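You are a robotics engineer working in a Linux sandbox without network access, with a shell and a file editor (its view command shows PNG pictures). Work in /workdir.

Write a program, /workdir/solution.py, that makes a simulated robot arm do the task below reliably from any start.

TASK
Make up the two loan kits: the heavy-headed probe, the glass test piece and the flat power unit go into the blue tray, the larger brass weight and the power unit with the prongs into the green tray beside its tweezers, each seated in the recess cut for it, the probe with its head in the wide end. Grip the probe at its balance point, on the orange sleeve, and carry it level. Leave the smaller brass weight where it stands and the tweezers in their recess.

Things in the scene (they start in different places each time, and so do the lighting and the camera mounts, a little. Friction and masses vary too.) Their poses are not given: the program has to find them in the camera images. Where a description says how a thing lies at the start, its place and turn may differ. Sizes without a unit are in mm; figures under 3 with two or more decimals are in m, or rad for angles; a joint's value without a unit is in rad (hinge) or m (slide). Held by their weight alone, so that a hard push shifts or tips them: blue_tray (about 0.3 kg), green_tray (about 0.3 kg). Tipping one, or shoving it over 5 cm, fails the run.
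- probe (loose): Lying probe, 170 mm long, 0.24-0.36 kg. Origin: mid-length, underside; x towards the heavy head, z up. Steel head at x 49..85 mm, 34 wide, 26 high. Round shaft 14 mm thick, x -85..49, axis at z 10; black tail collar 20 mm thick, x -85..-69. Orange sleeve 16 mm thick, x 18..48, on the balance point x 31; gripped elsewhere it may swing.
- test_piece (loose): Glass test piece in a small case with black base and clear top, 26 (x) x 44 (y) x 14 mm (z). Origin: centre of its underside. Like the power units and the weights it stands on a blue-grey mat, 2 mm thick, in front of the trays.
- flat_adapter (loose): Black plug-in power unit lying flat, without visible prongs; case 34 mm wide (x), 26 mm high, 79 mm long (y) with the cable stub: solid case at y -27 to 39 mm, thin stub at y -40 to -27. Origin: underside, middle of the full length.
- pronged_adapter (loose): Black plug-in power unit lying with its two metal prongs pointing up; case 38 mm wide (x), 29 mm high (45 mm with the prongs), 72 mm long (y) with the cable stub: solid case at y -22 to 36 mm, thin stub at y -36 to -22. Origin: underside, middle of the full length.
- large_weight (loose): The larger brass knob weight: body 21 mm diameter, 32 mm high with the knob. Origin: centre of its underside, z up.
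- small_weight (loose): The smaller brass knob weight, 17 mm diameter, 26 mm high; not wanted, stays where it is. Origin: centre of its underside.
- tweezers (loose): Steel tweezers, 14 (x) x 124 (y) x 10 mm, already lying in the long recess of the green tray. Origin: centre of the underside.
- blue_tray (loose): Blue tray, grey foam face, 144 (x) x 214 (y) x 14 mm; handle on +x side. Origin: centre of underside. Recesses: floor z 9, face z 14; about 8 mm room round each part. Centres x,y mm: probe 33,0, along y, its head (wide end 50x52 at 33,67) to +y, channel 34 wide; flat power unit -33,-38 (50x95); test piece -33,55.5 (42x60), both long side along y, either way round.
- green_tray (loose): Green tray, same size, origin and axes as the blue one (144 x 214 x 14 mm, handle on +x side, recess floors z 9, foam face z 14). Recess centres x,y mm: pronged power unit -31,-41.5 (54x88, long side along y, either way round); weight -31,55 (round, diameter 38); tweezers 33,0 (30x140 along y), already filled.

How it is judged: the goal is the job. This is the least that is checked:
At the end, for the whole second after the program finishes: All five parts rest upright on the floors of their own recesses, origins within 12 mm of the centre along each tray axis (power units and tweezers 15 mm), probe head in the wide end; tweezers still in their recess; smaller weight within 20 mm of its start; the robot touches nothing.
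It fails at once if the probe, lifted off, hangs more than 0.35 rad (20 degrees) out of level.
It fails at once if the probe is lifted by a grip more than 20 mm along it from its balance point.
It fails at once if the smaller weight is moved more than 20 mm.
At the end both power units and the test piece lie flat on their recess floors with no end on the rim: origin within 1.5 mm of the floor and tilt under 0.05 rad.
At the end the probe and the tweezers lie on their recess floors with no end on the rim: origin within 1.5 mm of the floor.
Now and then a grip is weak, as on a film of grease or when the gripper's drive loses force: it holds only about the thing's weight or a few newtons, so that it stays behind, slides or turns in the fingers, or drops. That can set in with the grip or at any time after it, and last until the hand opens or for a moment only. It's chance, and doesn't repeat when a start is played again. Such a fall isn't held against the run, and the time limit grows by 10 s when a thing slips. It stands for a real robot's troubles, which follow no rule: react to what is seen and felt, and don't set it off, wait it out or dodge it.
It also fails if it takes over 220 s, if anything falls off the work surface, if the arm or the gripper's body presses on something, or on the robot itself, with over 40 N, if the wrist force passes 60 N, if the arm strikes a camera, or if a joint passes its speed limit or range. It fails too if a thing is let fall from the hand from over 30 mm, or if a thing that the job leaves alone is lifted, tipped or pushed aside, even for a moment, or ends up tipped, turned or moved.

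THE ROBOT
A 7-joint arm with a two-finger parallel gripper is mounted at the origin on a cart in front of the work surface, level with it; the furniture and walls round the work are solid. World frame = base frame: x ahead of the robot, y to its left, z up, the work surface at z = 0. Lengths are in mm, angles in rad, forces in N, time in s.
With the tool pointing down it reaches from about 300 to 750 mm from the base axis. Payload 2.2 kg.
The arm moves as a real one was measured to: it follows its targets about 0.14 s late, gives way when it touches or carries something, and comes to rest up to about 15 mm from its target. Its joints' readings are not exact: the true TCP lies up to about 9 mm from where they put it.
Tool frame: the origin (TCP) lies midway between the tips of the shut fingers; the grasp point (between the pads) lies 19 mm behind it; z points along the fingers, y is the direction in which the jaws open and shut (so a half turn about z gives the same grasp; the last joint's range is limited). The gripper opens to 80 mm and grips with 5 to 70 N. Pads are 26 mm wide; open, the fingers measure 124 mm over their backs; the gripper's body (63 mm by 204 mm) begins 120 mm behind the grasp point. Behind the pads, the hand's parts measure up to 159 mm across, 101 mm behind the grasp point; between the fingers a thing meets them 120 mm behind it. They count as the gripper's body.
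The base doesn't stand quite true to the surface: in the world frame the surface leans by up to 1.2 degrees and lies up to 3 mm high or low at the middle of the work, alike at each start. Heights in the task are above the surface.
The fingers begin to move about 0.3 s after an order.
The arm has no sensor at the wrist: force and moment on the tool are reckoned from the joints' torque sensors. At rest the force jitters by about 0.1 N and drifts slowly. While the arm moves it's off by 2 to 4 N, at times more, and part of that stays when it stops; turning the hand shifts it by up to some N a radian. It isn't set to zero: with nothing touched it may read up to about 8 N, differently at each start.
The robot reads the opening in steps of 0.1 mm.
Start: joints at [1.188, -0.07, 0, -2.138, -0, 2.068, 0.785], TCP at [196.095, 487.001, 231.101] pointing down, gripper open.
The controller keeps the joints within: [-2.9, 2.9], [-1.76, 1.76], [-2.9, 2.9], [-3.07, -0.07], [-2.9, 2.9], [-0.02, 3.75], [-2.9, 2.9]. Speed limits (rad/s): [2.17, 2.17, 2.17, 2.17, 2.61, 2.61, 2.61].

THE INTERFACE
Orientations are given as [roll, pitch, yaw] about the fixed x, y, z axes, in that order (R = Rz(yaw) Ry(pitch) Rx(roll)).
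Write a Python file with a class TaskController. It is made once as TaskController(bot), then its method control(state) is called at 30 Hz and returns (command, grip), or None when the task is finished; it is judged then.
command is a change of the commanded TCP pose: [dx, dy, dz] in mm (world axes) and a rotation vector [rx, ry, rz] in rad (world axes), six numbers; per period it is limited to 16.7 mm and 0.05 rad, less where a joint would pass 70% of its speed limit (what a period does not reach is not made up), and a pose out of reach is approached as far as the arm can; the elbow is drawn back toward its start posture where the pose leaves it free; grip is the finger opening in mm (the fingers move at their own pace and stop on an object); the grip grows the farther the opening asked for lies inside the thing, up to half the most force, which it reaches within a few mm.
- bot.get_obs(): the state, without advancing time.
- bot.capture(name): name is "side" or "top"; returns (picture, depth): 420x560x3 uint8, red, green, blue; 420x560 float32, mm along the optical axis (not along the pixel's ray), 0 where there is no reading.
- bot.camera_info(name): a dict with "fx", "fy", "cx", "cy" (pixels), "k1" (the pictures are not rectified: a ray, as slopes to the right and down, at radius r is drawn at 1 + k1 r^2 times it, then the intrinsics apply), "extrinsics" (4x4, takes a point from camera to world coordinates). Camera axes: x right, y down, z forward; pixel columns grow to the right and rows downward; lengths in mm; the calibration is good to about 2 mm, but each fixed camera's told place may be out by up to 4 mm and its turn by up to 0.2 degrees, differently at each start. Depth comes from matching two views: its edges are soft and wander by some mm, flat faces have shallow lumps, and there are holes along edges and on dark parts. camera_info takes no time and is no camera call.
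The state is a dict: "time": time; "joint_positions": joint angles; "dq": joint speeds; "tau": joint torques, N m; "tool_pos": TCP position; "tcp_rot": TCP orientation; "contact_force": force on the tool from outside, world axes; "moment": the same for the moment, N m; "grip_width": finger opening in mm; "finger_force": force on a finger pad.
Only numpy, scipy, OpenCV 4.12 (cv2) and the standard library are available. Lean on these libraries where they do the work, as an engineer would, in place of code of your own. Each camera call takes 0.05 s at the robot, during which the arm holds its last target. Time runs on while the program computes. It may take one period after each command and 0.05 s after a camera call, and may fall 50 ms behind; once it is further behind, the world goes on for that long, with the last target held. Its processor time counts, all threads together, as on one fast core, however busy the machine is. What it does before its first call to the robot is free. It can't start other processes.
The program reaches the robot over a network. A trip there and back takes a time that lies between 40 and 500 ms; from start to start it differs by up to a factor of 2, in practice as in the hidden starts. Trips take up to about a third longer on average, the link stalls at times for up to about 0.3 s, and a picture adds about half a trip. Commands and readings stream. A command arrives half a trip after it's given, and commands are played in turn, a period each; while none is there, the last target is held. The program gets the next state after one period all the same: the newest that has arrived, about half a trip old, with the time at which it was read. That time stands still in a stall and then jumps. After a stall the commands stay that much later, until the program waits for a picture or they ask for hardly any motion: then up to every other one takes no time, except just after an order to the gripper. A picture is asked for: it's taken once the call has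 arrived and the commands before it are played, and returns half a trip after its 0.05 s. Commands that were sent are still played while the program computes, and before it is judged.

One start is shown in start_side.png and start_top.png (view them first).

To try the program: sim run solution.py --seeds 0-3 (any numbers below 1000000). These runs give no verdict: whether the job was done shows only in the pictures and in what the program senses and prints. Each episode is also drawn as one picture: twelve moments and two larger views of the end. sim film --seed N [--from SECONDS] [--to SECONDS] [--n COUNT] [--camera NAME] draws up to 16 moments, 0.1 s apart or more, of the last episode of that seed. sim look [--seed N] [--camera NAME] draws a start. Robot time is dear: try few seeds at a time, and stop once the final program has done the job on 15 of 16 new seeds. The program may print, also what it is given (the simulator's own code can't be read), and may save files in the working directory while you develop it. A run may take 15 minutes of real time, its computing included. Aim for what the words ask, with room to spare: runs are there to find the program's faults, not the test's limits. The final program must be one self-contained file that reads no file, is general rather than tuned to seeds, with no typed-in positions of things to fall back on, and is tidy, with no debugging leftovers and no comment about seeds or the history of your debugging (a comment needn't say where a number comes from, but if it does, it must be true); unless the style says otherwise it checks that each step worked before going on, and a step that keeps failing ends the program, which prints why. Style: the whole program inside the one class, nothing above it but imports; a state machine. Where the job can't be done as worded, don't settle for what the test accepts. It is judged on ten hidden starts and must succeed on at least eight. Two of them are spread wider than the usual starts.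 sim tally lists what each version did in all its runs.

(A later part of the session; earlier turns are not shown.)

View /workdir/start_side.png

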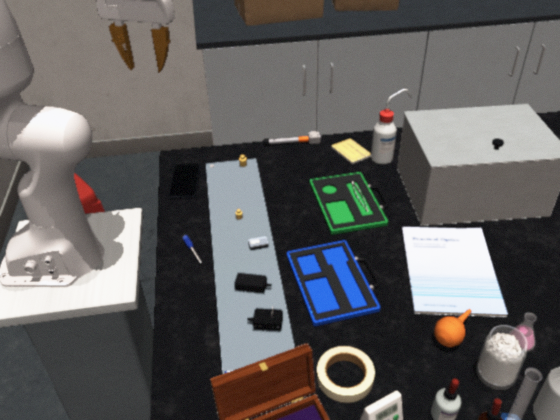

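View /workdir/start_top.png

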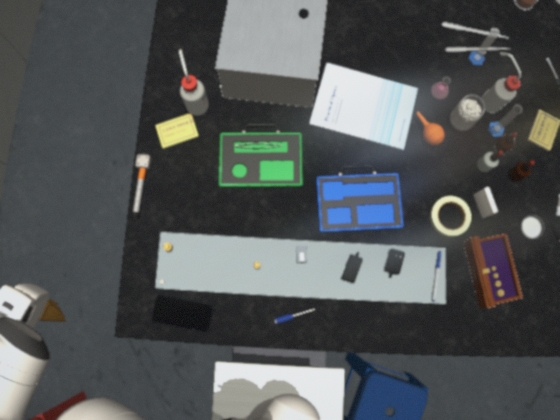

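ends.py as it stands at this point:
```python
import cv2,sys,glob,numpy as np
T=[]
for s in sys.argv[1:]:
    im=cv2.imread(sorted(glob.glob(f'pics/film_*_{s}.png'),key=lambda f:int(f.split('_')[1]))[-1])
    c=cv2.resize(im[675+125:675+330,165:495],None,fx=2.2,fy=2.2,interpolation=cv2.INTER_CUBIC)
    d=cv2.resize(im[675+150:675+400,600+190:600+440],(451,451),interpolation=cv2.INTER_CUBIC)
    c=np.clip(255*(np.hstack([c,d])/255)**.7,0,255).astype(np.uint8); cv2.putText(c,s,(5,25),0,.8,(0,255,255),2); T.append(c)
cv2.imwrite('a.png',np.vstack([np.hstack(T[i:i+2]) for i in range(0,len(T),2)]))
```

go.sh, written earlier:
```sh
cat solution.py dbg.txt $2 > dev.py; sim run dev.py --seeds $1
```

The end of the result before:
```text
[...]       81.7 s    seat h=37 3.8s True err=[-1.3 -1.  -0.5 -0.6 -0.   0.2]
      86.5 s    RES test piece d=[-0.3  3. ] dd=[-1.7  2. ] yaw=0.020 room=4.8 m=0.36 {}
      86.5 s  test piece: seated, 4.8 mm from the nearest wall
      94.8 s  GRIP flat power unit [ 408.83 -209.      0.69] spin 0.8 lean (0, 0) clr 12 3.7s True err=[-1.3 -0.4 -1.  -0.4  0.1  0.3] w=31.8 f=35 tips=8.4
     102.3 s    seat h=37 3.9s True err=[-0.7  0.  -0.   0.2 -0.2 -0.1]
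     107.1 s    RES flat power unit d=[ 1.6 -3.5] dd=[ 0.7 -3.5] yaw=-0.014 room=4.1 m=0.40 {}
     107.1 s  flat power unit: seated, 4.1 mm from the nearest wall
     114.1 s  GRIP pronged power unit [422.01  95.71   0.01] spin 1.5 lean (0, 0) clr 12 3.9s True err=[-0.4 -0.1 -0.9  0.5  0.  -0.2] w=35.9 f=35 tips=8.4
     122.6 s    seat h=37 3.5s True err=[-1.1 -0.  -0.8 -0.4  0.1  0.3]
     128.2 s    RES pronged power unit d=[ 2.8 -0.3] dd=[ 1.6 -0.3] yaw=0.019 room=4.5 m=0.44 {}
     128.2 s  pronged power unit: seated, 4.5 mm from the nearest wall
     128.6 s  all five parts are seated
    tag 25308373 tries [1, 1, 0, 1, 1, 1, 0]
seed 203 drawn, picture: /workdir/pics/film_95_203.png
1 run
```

```bash
cd /workdir && sed "s/\['large weight',str(.*)\]}/['large weight']}/" drop.txt > drop2.txt && grep drops= drop2.txt && bash go.sh 14-15 drop2.txt 2>&1 | grep -v "touch \|seat h" | cut -c1-170
```

```text
        s.drops={n:s.rng.uniform(.2,.5) for n in ['large weight']}
seed 14: ran (198.32 s, 9.95 s of it while the program computed)
  peaks (forces smoothed over 0.04 s; joint_speed as a share of its limit): {'wrist_N': 10.57, 'joint_speed': 0.51}
  printed:
      28.3 s  the grip on the probe is weak: 7.1 N
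      28.3 s  GRIP probe [513.33 241.34   1.51] spin 0.2 lean (0, 0) clr 12 3.6s True err=[-0.3 -0.  -1.   0.7  0.3 -0.4] w=13.7 f=7 tips=5.2
      32.9 s    RES probe d=[-102.3  385.8] dd=[-1.   0.1] yaw=-0.210 room=-inf m=0.46 {}
      32.9 s  probe: not seated
      39.6 s  GRIP probe [513.03 241.38   1.51] spin 0.2 lean (0, 0) clr 12 3.2s True err=[-1.4 -0.2 -0.9 -0.4 -0.2  0.4] w=11.6 f=35 tips=5.9
      54.1 s    RES probe d=[ 0.6 -0.2] dd=[-0.5 -0.2] yaw=-0.008 room=6.1 m=0.49 {}
      54.1 s  probe: seated, 6.1 mm from the nearest wall
      63.5 s  GRIP large weight [ 360.41 -289.15    1.83] spin 0.0 lean (0, 0) clr 10 3.7s True err=[-2.  -0.6 -1.  -0.6  0.4  0.4] w=14.7 f=35 tips=6.3
      66.6 s  TESTDROP large weight 0.27
      67.6 s  the large weight slipped
      68.4 s    WEAK 22.2/0 21.8/0
      73.3 s    upright 0.57 fallen 0.56
      73.3 s    RES fallen weight d=[-0.6 26.7] dd=[ -97.6 -141.8] yaw=-0.063 room=-inf m=0.55 {'flat power unit': 6.8}
      73.3 s  fallen weight: not seated
      81.4 s  GRIP fallen weight [ 429.43 -105.3     1.51] spin 0.1 lean (0, 0) clr 12 3.7s True err=[-1.  -0.  -0.9 -0.1 -0.1  0.2] w=15.6 f=35 tips=4.4
     110.5 s    upright 0.65 fallen 0.40
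     110.5 s    RES large weight d=[-188.1 -302.5] dd=[ 0.4 -7.2] yaw=1.543 room=-inf m=0.65 {}
     110.5 s  large weight: not seated
     118.7 s  GRIP large weight [ 433.11 -142.      1.57] spin 0.0 lean (0, 0) clr 12 3.7s True err=[-1.1 -0.5 -0.9 -0.3 -0.   0.2] w=14.6 f=35 tips=6.4
     130.5 s    RES large weight d=[-0.3  0.2] dd=[-2.1  0.2] yaw=-1.470 room=8.2 m=0.60 {}
     130.5 s  large weight: seated, 8.2 mm from the nearest wall
     138.6 s  GRIP test piece [420.67  90.31   2.86] spin -1.1 lean (0, 0) clr 12 3.8s True err=[-0.5 -0.3 -1.   0.  -0.1  0.1] w=21.5 f=35 tips=5.8
     151.3 s    RES test piece d=[ 2.1 -1.5] dd=[-0.1 -2.3] yaw=-0.020 room=5.7 m=0.39 {}
     151.3 s  test piece: seated, 5.7 mm from the nearest wall
     159.1 s  GRIP flat power unit [417.85 -43.4   -0.08] spin -1.3 lean (0, 0) clr 12 3.7s True err=[-1.2 -0.2 -1.   0.3 -0.2  0.8] w=31.2 f=35 tips=8.5
     172.4 s    RES flat power unit d=[3.  1.6] dd=[0.6 1.3] yaw=-0.006 room=4.6 m=0.50 {}
     172.4 s  flat power unit: seated, 4.6 mm from the nearest wall
     181.0 s  GRIP pronged power unit [ 418.51 -243.43   -0.99] spin -0.5 lean (0, 0) clr 12 4.2s True err=[-1.6 -0.4 -0.9 -0.4  0.2  0.3] w=35.6 f=35 tips=8.4
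     196.3 s    RES pronged power unit d=[ 1.2 -0. ] dd=[-1.2  0.4] yaw=0.015 room=6.3 m=0.46 {}
     196.3 s  pronged power unit: seated, 6.3 mm from the nearest wall
     196.8 s  all five parts are seated
    tag 25558941 tries [2, 2, 1, 1, 1, 1, 0]
seed 15: ran (125.82 s, 8.45 s of it while the program computed)
  peaks (forces smoothed over 0.04 s; joint_speed as a share of its limit): {'wrist_N': 13.35, 'joint_speed': 0.49}
  printed:
      28.1 s  GRIP probe [507.27 348.16  -0.36] spin 1.7 lean (0, 0) clr 12 3.2s True err=[-0.8  1.  -0.5  0.4  0.1 -0.5] w=12.9 f=35 tips=5.7
      42.3 s    RES probe d=[ 0.1 -1.3] dd=[-1.2 -1.5] yaw=-0.021 room=5.6 m=0.44 {}
      42.3 s  probe: seated, 5.6 mm from the nearest wall
      51.5 s  GRIP large weight [431.73  68.58   1.31] spin 0.0 lean (0, 0) clr 12 3.7s True err=[-0.2 -0.2 -1.   0.  -0.1  0.1] w=17.1 f=35 tips=6.3
      53.3 s  TESTDROP large weight 0.29
      54.3 s  the large weight slipped
      55.1 s    WEAK 23.3/0 20.0/0
      60.8 s    upright 0.43 fallen 0.44
      60.8 s    RES fallen weight d=[ 56.8 -77. ] dd=[-48.3  33.7] yaw=-0.868 room=-inf m=0.42 {}
      60.8 s  fallen weight: not seated
      68.3 s  GRIP test piece [420.3  163.06  -0.19] spin 1.6 lean (0, 0) clr 12 3.7s True err=[-0.3  0.3 -0.9  0.  -0.1 -0. ] w=23.4 f=35 tips=5.8
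      79.3 s    RES test piece d=[ 0.7 -2.3] dd=[-0.4 -1.6] yaw=0.020 room=5.6 m=0.20 {}
      79.3 s  test piece: seated, 5.6 mm from the nearest wall
      87.3 s  GRIP flat power unit [ 392.12 -302.77    1.31] spin 0.1 lean (0, 0) clr 12 3.2s True err=[-1.5 -1.7 -1.  -0.7  0.4  0.5] w=31.8 f=35 tips=8.0
     104.1 s    RES flat power unit d=[ 2.  -0.8] dd=[ 0.2 -0.8] yaw=0.015 room=5.4 m=0.44 {}
     104.1 s  flat power unit: seated, 5.4 mm from the nearest wall
     112.2 s  GRIP pronged power unit [ 373.88 -204.55    1.75] spin -0.2 lean (0, 0) clr 12 3.8s True err=[-0.7  0.4 -1.  -0.  -0.2  0.1] w=35.9 f=35 tips=8.4
     123.7 s    RES pronged power unit d=[ 1.  -0.6] dd=[0.1 0.3] yaw=0.000 room=6.9 m=0.49 {}
     123.7 s  pronged power unit: seated, 6.9 mm from the nearest wall
     124.2 s  stopped: no room for the fingers round the fallen weight
    tag 25558929 tries [1, 1, 0, 1, 1, 1, 0]
seed 14 drawn, picture: /workdir/pics/film_97_14.png
seed 15 drawn, picture: /workdir/pics/film_97_15.png
2 run
```

```bash
cd /workdir && md5sum solution.py && sim run solution.py --seeds 300-307 2>&1 | cut -c1-150 && python3 ends.py 300 301 302 303 304 305 306 307
```

View /workdir/a.png

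```text
ba21966f721c5d496297cb148d335315  solution.py
seed 300: ran (129.37 s, 7.98 s of it while the program computed)
  peaks (forces smoothed over 0.04 s; joint_speed as a share of its limit): {'wrist_N': 13.04, 'joint_speed': 0.47}
  printed:
      46.2 s  probe: seated, 3.1 mm from the nearest wall
      69.5 s  large weight: seated, 7.5 mm from the nearest wall
      89.2 s  test piece: seated, 7.3 mm from the nearest wall
     109.1 s  flat power unit: seated, 7.1 mm from the nearest wall
     127.4 s  pronged power unit: seated, 6.5 mm from the nearest wall
     127.9 s  all five parts are seated
seed 301: ran (141.89 s, 5.75 s of it while the program computed)
  peaks (forces smoothed over 0.04 s; joint_speed as a share of its limit): {'wrist_N': 14.69, 'joint_speed': 0.49}
  printed:
      43.5 s  probe: seated, 5.3 mm from the nearest wall
      65.1 s  large weight: seated, 6.0 mm from the nearest wall
      73.6 s  the grip on the test piece is weak: 19.7 N
      79.8 s  test piece: not seated
      99.3 s  test piece: seated, 5.9 mm from the nearest wall
     120.5 s  flat power unit: seated, 6.2 mm from the nearest wall
     139.9 s  pronged power unit: seated, 5.2 mm from the nearest wall
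     140.3 s  all five parts are seated
seed 302: ran (126.81 s, 4.89 s of it while the program computed)
  peaks (forces smoothed over 0.04 s; joint_speed as a share of its limit): {'wrist_N': 11.58, 'joint_speed': 0.57}
  printed:
      43.8 s  probe: seated, 6.1 mm from the nearest wall
      63.6 s  large weight: seated, 7.3 mm from the nearest wall
      78.3 s  the test piece stopped 2.5 mm above its seat
      84.1 s  test piece: seated, 5.9 mm from the nearest wall
     106.6 s  flat power unit: seated, 5.8 mm from the nearest wall
     124.9 s  pronged power unit: seated, 4.9 mm from the nearest wall
     125.3 s  all five parts are seated
seed 303: ran (126.07 s, 6.31 s of it while the program computed)
  peaks (forces smoothed over 0.04 s; joint_speed as a share of its limit): {'wrist_N': 12.26, 'joint_speed': 0.52}
  printed:
      43.3 s  probe: seated, 2.6 mm from the nearest wall
      62.7 s  large weight: seated, 6.6 mm from the nearest wall
      84.8 s  test piece: seated, 3.8 mm from the nearest wall
     104.5 s  flat power unit: seated, 7.0 mm from the nearest wall
     124.1 s  pronged power unit: seated, 7.2 mm from the nearest wall
     124.6 s  all five parts are seated
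seed 304: ran (120.63 s, 6.28 s of it while the program computed)
  peaks (forces smoothed over 0.04 s; joint_speed as a share of its limit): {'wrist_N': 13.95, 'joint_speed': 0.51}
  printed:
      42.2 s  probe: seated, 5.1 mm from the nearest wall
      61.1 s  large weight: seated, 7.0 mm from the nearest wall
      80.5 s  test piece: seated, 6.4 mm from the nearest wall
     101.2 s  flat power unit: seated, 3.6 mm from the nearest wall
     118.8 s  pronged power unit: seated, 5.7 mm from the nearest wall
     119.1 s  all five parts are seated
seed 305: ran (125.54 s, 6.66 s of it while the program computed)
  peaks (forces smoothed over 0.04 s; joint_speed as a share of its limit): {'wrist_N': 12.79, 'joint_speed': 0.5}
  printed:
      43.4 s  probe: seated, 6.0 mm from the nearest wall
      63.5 s  large weight: seated, 8.0 mm from the nearest wall
      81.3 s  test piece: seated, 6.0 mm from the nearest wall
     104.0 s  flat power unit: seated, 4.6 mm from the nearest wall
     123.6 s  pronged power unit: seated, 4.5 mm from the nearest wall
     124.0 s  all five parts are seated
seed 306: ran (154.37 s, 7.92 s of it while the program computed)
  peaks (forces smoothed over 0.04 s; joint_speed as a share of its limit): {'wrist_N': 13.66, 'joint_speed': 0.49}
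  printed:
      29.6 s  the grip on the probe is weak: 14.1 N
      35.1 s  probe: not seated
      57.6 s  probe: seated, 5.4 mm from the nearest wall
      76.5 s  large weight: seated, 4.9 mm from the nearest wall
      95.7 s  test piece: seated, 3.6 mm from the nearest wall
     116.7 s  flat power unit: seated, 6.8 mm from the nearest wall
     126.2 s  the pronged power unit slipped
     133.0 s  pronged power unit: not seated
     152.3 s  pronged power unit: seated, 3.5 mm from the nearest wall
     152.8 s  all five parts are seated
seed 307: ran (155.61 s, 7.2 s of it while the program computed)
  peaks (forces smoothed over 0.04 s; joint_speed as a share of its limit): {'wrist_N': 12.13, 'joint_speed': 0.49}
  printed:
      30.1 s  the probe slipped
      35.2 s  probe: not seated
      54.1 s  probe: seated, 4.7 mm from the nearest wall
      73.7 s  large weight: seated, 5.2 mm from the nearest wall
      83.0 s  the grip on the test piece has gone weak; putting it back
      92.1 s  test piece: not seated
     111.8 s  test piece: seated, 4.1 mm from the nearest wall
     131.2 s  flat power unit: seated, 5.8 mm from the nearest wall
     153.8 s  pronged power unit: seated, 3.3 mm from the nearest wall
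     154.2 s  all five parts are seated
seed 300 drawn, picture: /workdir/pics/film_105_300.png
seed 301 drawn, picture: /workdir/pics/film_105_301.png
seed 302 drawn, picture: /workdir/pics/film_105_302.png
seed 303 drawn, picture: /workdir/pics/film_105_303.png
seed 304 drawn, picture: /workdir/pics/film_105_304.png
seed 305 drawn, picture: /workdir/pics/film_105_305.png
seed 306 drawn, picture: /workdir/pics/film_105_306.png
seed 307 drawn, picture: /workdir/pics/film_105_307.png
8 run
```

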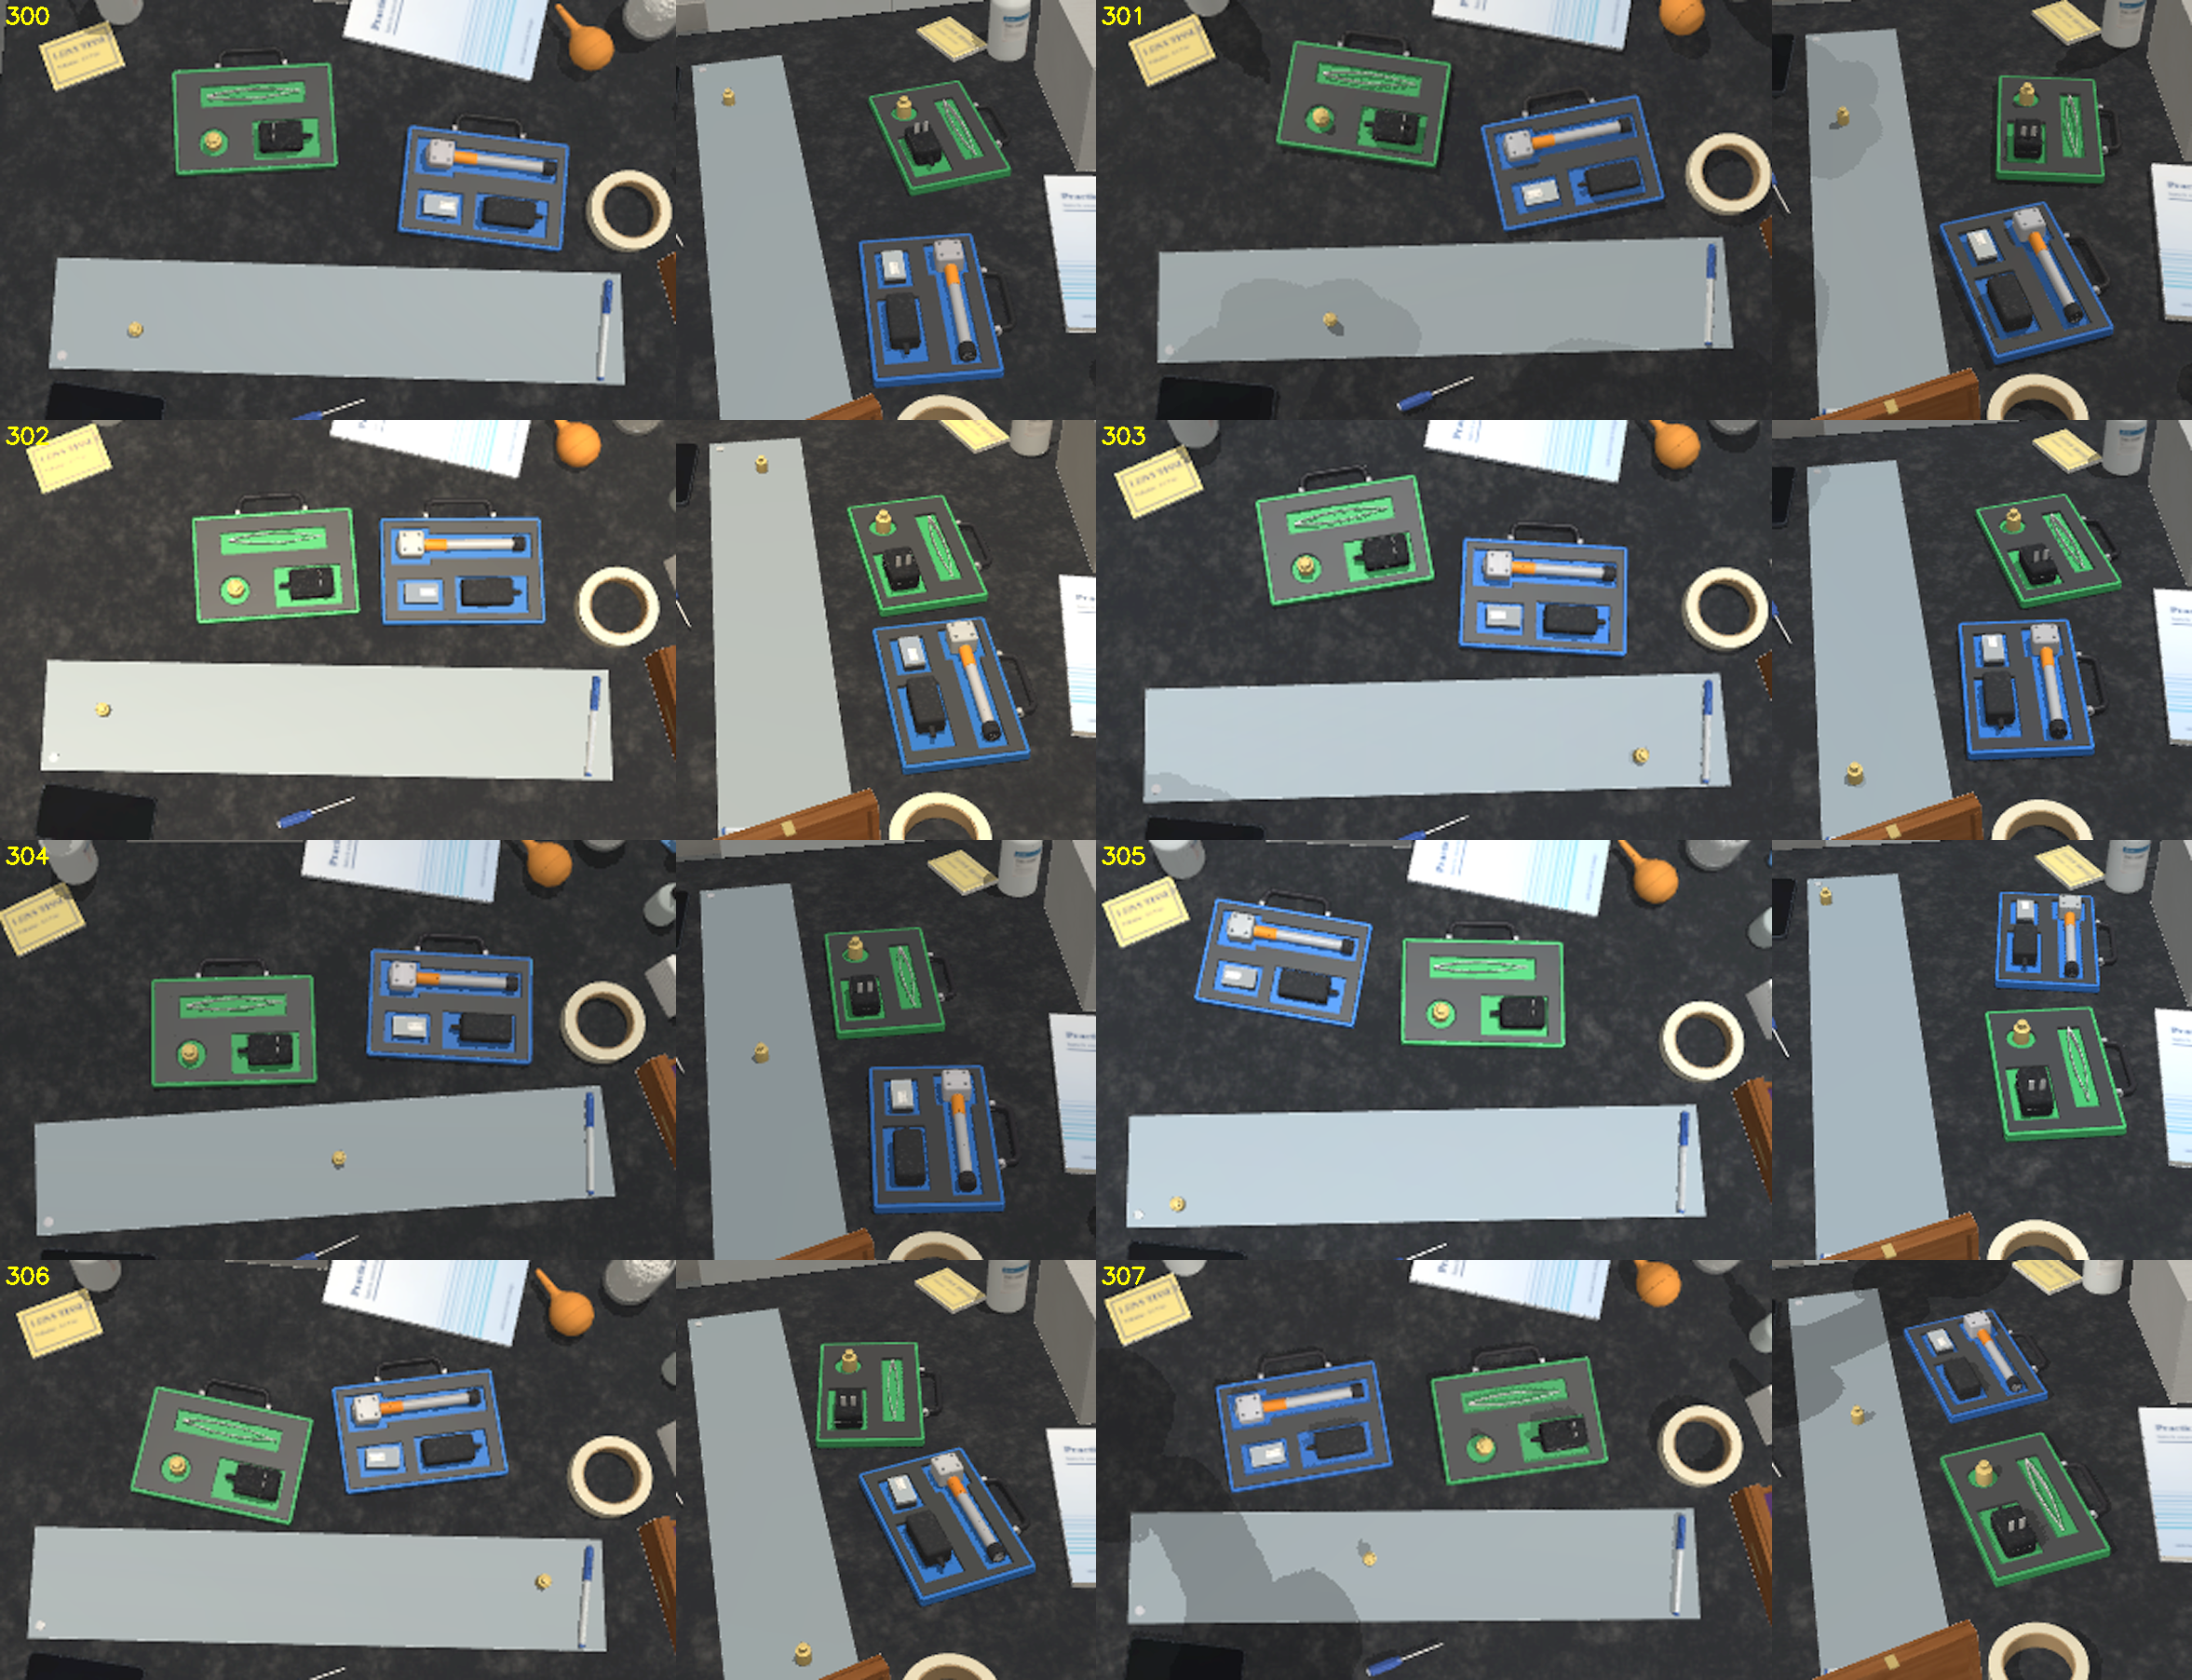

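```bash
cd /workdir && sim film --seed 307 --from 27.5 --to 32 --n 12; sim run solution.py --seeds 308-315 2>&1 | cut -c1-150 && python3 ends.py 308 309 310 311 312 313 314 315
```

View /workdir/a.png

```text
picture: /workdir/pics/part_6_307.png
seed 308: ran (124.62 s, 4.89 s of it while the program computed)
  peaks (forces smoothed over 0.04 s; joint_speed as a share of its limit): {'wrist_N': 12.66, 'joint_speed': 0.54}
  printed:
      41.2 s  probe: seated, 4.8 mm from the nearest wall
      63.2 s  large weight: seated, 7.5 mm from the nearest wall
      84.7 s  flat power unit: seated, 4.9 mm from the nearest wall
     103.0 s  pronged power unit: seated, 3.3 mm from the nearest wall
     122.3 s  test piece: seated, 6.6 mm from the nearest wall
     123.1 s  all five parts are seated
seed 309: ran (124.39 s, 5.36 s of it while the program computed)
  peaks (forces smoothed over 0.04 s; joint_speed as a share of its limit): {'wrist_N': 11.06, 'joint_speed': 0.55}
  printed:
      39.7 s  probe: seated, 3.0 mm from the nearest wall
      60.1 s  large weight: seated, 6.9 mm from the nearest wall
      81.9 s  test piece: seated, 6.6 mm from the nearest wall
     101.1 s  flat power unit: seated, 5.6 mm from the nearest wall
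     122.5 s  pronged power unit: seated, 5.3 mm from the nearest wall
     122.9 s  all five parts are seated
seed 310: ran (126.02 s, 5.22 s of it while the program computed)
  peaks (forces smoothed over 0.04 s; joint_speed as a share of its limit): {'wrist_N': 11.36, 'joint_speed': 0.54}
  printed:
      40.0 s  probe: seated, 6.1 mm from the nearest wall
      60.5 s  large weight: seated, 5.6 mm from the nearest wall
      79.0 s  test piece: seated, 5.4 mm from the nearest wall
     102.7 s  flat power unit: seated, 5.1 mm from the nearest wall
     124.1 s  pronged power unit: seated, 7.0 mm from the nearest wall
     124.5 s  all five parts are seated
seed 311: ran (126.33 s, 6.12 s of it while the program computed)
  peaks (forces smoothed over 0.04 s; joint_speed as a share of its limit): {'wrist_N': 13.6, 'joint_speed': 0.51}
  printed:
      42.8 s  probe: seated, 5.8 mm from the nearest wall
      63.2 s  large weight: seated, 6.0 mm from the nearest wall
      83.2 s  test piece: seated, 5.5 mm from the nearest wall
     103.4 s  flat power unit: seated, 6.7 mm from the nearest wall
     124.4 s  pronged power unit: seated, 6.1 mm from the nearest wall
     124.8 s  all five parts are seated
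seed 312: ran (134.95 s, 6.49 s of it while the program computed)
  peaks (forces smoothed over 0.04 s; joint_speed as a share of its limit): {'wrist_N': 13.83, 'joint_speed': 0.5}
  printed:
      43.1 s  probe: seated, 5.2 mm from the nearest wall
      63.0 s  large weight: seated, 8.1 mm from the nearest wall
      81.8 s  test piece: seated, 6.2 mm from the nearest wall
      90.3 s  the grip on the flat power unit is weak: 6.9 N
      94.9 s  flat power unit: not seated
     113.2 s  flat power unit: seated, 6.4 mm from the nearest wall
     132.9 s  pronged power unit: seated, 6.8 mm from the nearest wall
     133.4 s  all five parts are seated
seed 313: ran (129.44 s, 6.11 s of it while the program computed)
  peaks (forces smoothed over 0.04 s; joint_speed as a share of its limit): {'wrist_N': 13.72, 'joint_speed': 0.48}
  printed:
      41.6 s  probe: seated, 5.0 mm from the nearest wall
      63.0 s  large weight: seated, 7.9 mm from the nearest wall
      85.5 s  test piece: seated, 5.1 mm from the nearest wall
     104.3 s  flat power unit: seated, 6.5 mm from the nearest wall
     127.5 s  pronged power unit: seated, 6.5 mm from the nearest wall
     127.9 s  all five parts are seated
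seed 314: ran (125.72 s, 6.34 s of it while the program computed)
  peaks (forces smoothed over 0.04 s; joint_speed as a share of its limit): {'wrist_N': 15.24, 'joint_speed': 0.51}
  printed:
      44.5 s  probe: seated, 2.8 mm from the nearest wall
      64.4 s  large weight: seated, 8.1 mm from the nearest wall
      83.7 s  test piece: seated, 5.2 mm from the nearest wall
     105.3 s  flat power unit: seated, 6.2 mm from the nearest wall
     123.9 s  pronged power unit: seated, 3.1 mm from the nearest wall
     124.2 s  all five parts are seated
seed 315: ran (172.22 s, 9.54 s of it while the program computed)
  peaks (forces smoothed over 0.04 s; joint_speed as a share of its limit): {'wrist_N': 13.99, 'joint_speed': 0.49}
  printed:
      44.9 s  probe: seated, 5.4 mm from the nearest wall
      65.7 s  large weight: seated, 6.6 mm from the nearest wall
      72.8 s  the grip on the test piece is weak: 18.5 N
      78.0 s  test piece: not seated
      86.6 s  the grip on the test piece has gone weak; putting it back
      95.4 s  test piece: not seated
     115.2 s  test piece: seated, 6.0 mm from the nearest wall
     124.2 s  the flat power unit slipped
     130.4 s  flat power unit: not seated
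     149.4 s  flat power unit: seated, 5.0 mm from the nearest wall
     170.2 s  pronged power unit: seated, 7.4 mm from the nearest wall
     170.6 s  all five parts are seated
seed 308 drawn, picture: /workdir/pics/film_113_308.png
seed 309 drawn, picture: /workdir/pics/film_113_309.png
seed 310 drawn, picture: /workdir/pics/film_113_310.png
seed 311 drawn, picture: /workdir/pics/film_113_311.png
seed 312 drawn, picture: /workdir/pics/film_113_312.png
seed 313 drawn, picture: /workdir/pics/film_113_313.png
seed 314 drawn, picture: /workdir/pics/film_113_314.png
seed 315 drawn, picture: /workdir/pics/film_113_315.png
8 run
```

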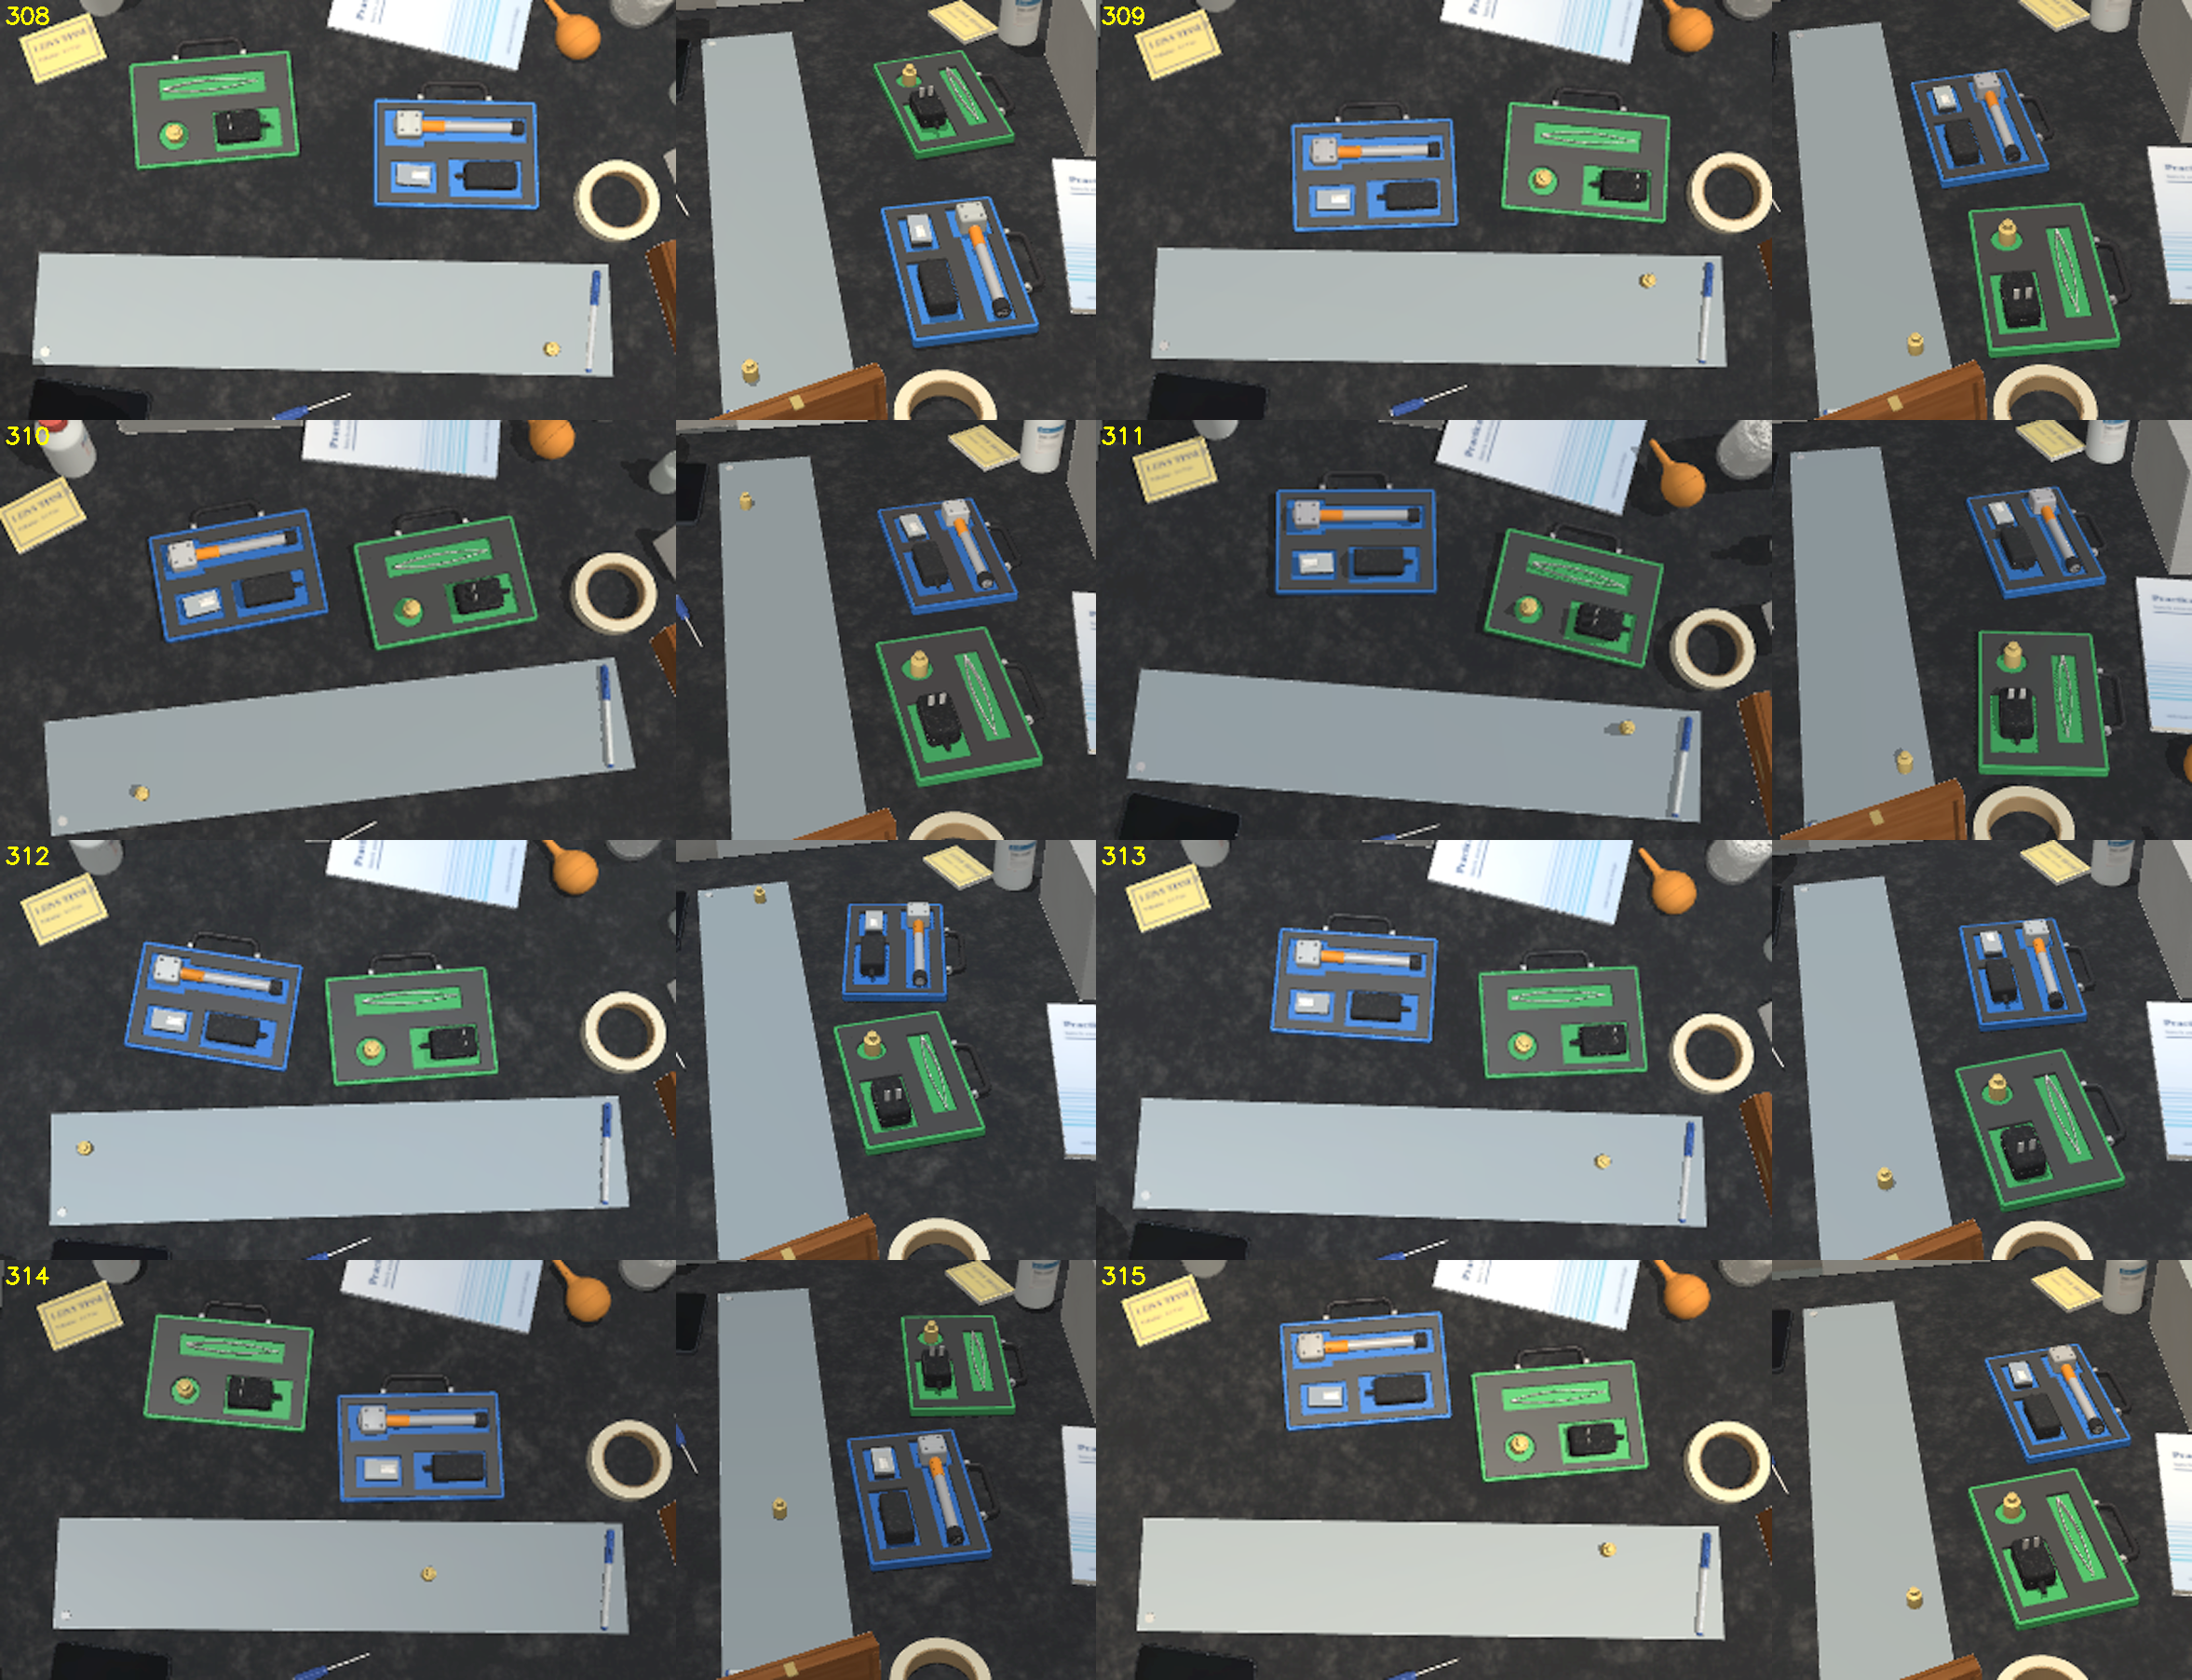

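View /workdir/pics/part_6_307.png

```bash
cd /workdir && md5sum solution.py; awk 'length>120' solution.py | wc -l; grep -n -i "seed\|open(\|debug\|pickle" solution.py; python3 -c "
import ast;print([type(n).__name__ for n in ast.parse(open('solution.py').read()).body])"; sim tally | tail -15 | cut -c1-200
```

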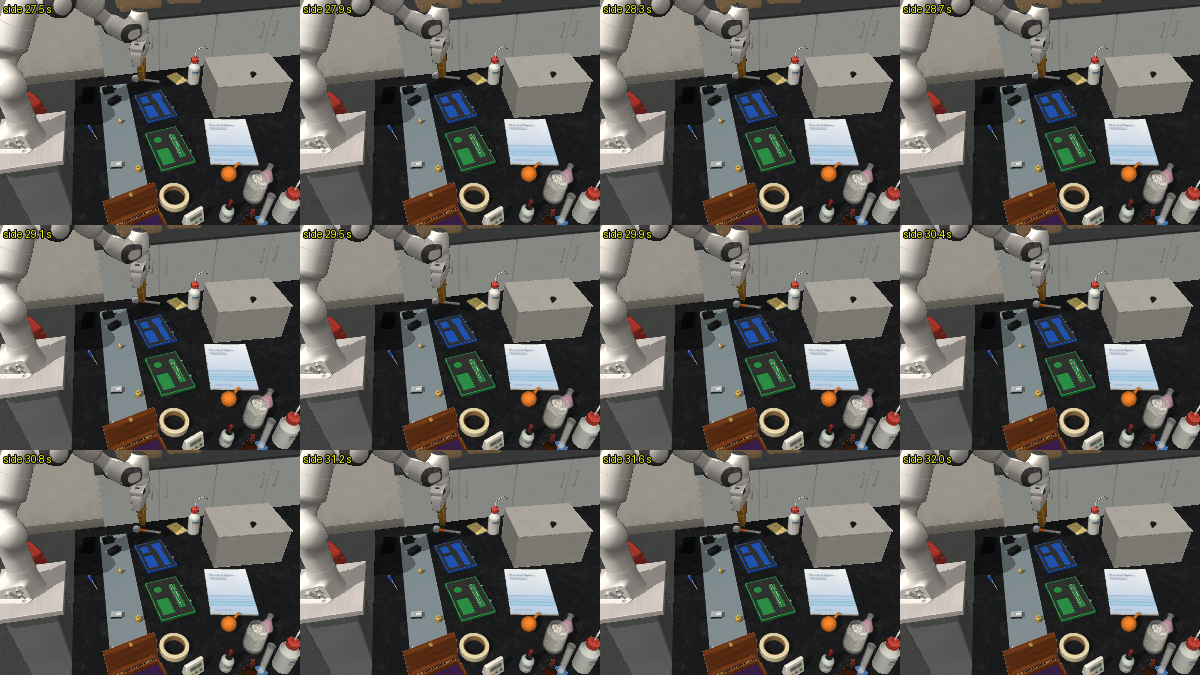

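```text
ba21966f721c5d496297cb148d335315  solution.py
0
['ImportFrom', 'Import', 'Import', 'ImportFrom', 'ImportFrom', 'ClassDef']
versions 1-2: 8 runs
version 3, cap.py: 52 runs, on seeds 6-17,106,200-238; peak wrist force 0 N, highest fall 0 mm, largest shift of a thing to be left alone 0 mm
version 4, dev.py: 2 runs, on seeds 0-1; peak wrist force 11 N, highest fall 0 mm, largest shift of a thing to be left alone 0 mm
version 5, dev.py: 3 runs, on seeds 0-2; peak wrist force 14 N, highest fall 0 mm, largest shift of a thing to be left alone 0 mm
version 6, dev.py: 6 runs, on seeds 2-7; peak wrist force 14 N, highest fall 5 mm, largest shift of a thing to be left alone 0 mm
version 7, dev.py: 4 runs, on seeds 8-11; peak wrist force 14 N, highest fall 26 mm, largest shift of a thing to be left alone 0 mm
version 8, dev.py: 4 runs, on seeds 10-13; peak wrist force 14 N, highest fall 21 mm, largest shift of a thing to be left alone 0 mm
version 9, dev.py: 3 runs, on seeds 14-16; peak wrist force 13 N, highest fall 30 mm, largest shift of a thing to be left alone 0 mm
version 10, solution.py: 8 runs, on seeds 100-107; peak wrist force 16 N, highest fall 7 mm, largest shift of a thing to be left alone 0 mm
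version 11, dev.py: 4 runs, on seeds 203-205,207; peak wrist force 14 N, highest fall 0 mm, largest shift of a thing to be left alone 0 mm
version 12, dev.py: 1 runs, on seeds 203; peak wrist force 8 N, highest fall 0 mm, largest shift of a thing to be left alone 0 mm
version 13, dev.py: 2 runs, on seeds 14-15; peak wrist force 13 N, highest fall 29 mm, largest shift of a thing to be left alone 0 mm
version 14, solution.py as it stands: 16 runs, on seeds 300-315; peak wrist force 15 N, highest fall 10 mm, largest shift of a thing to be left alone 0 mm
```

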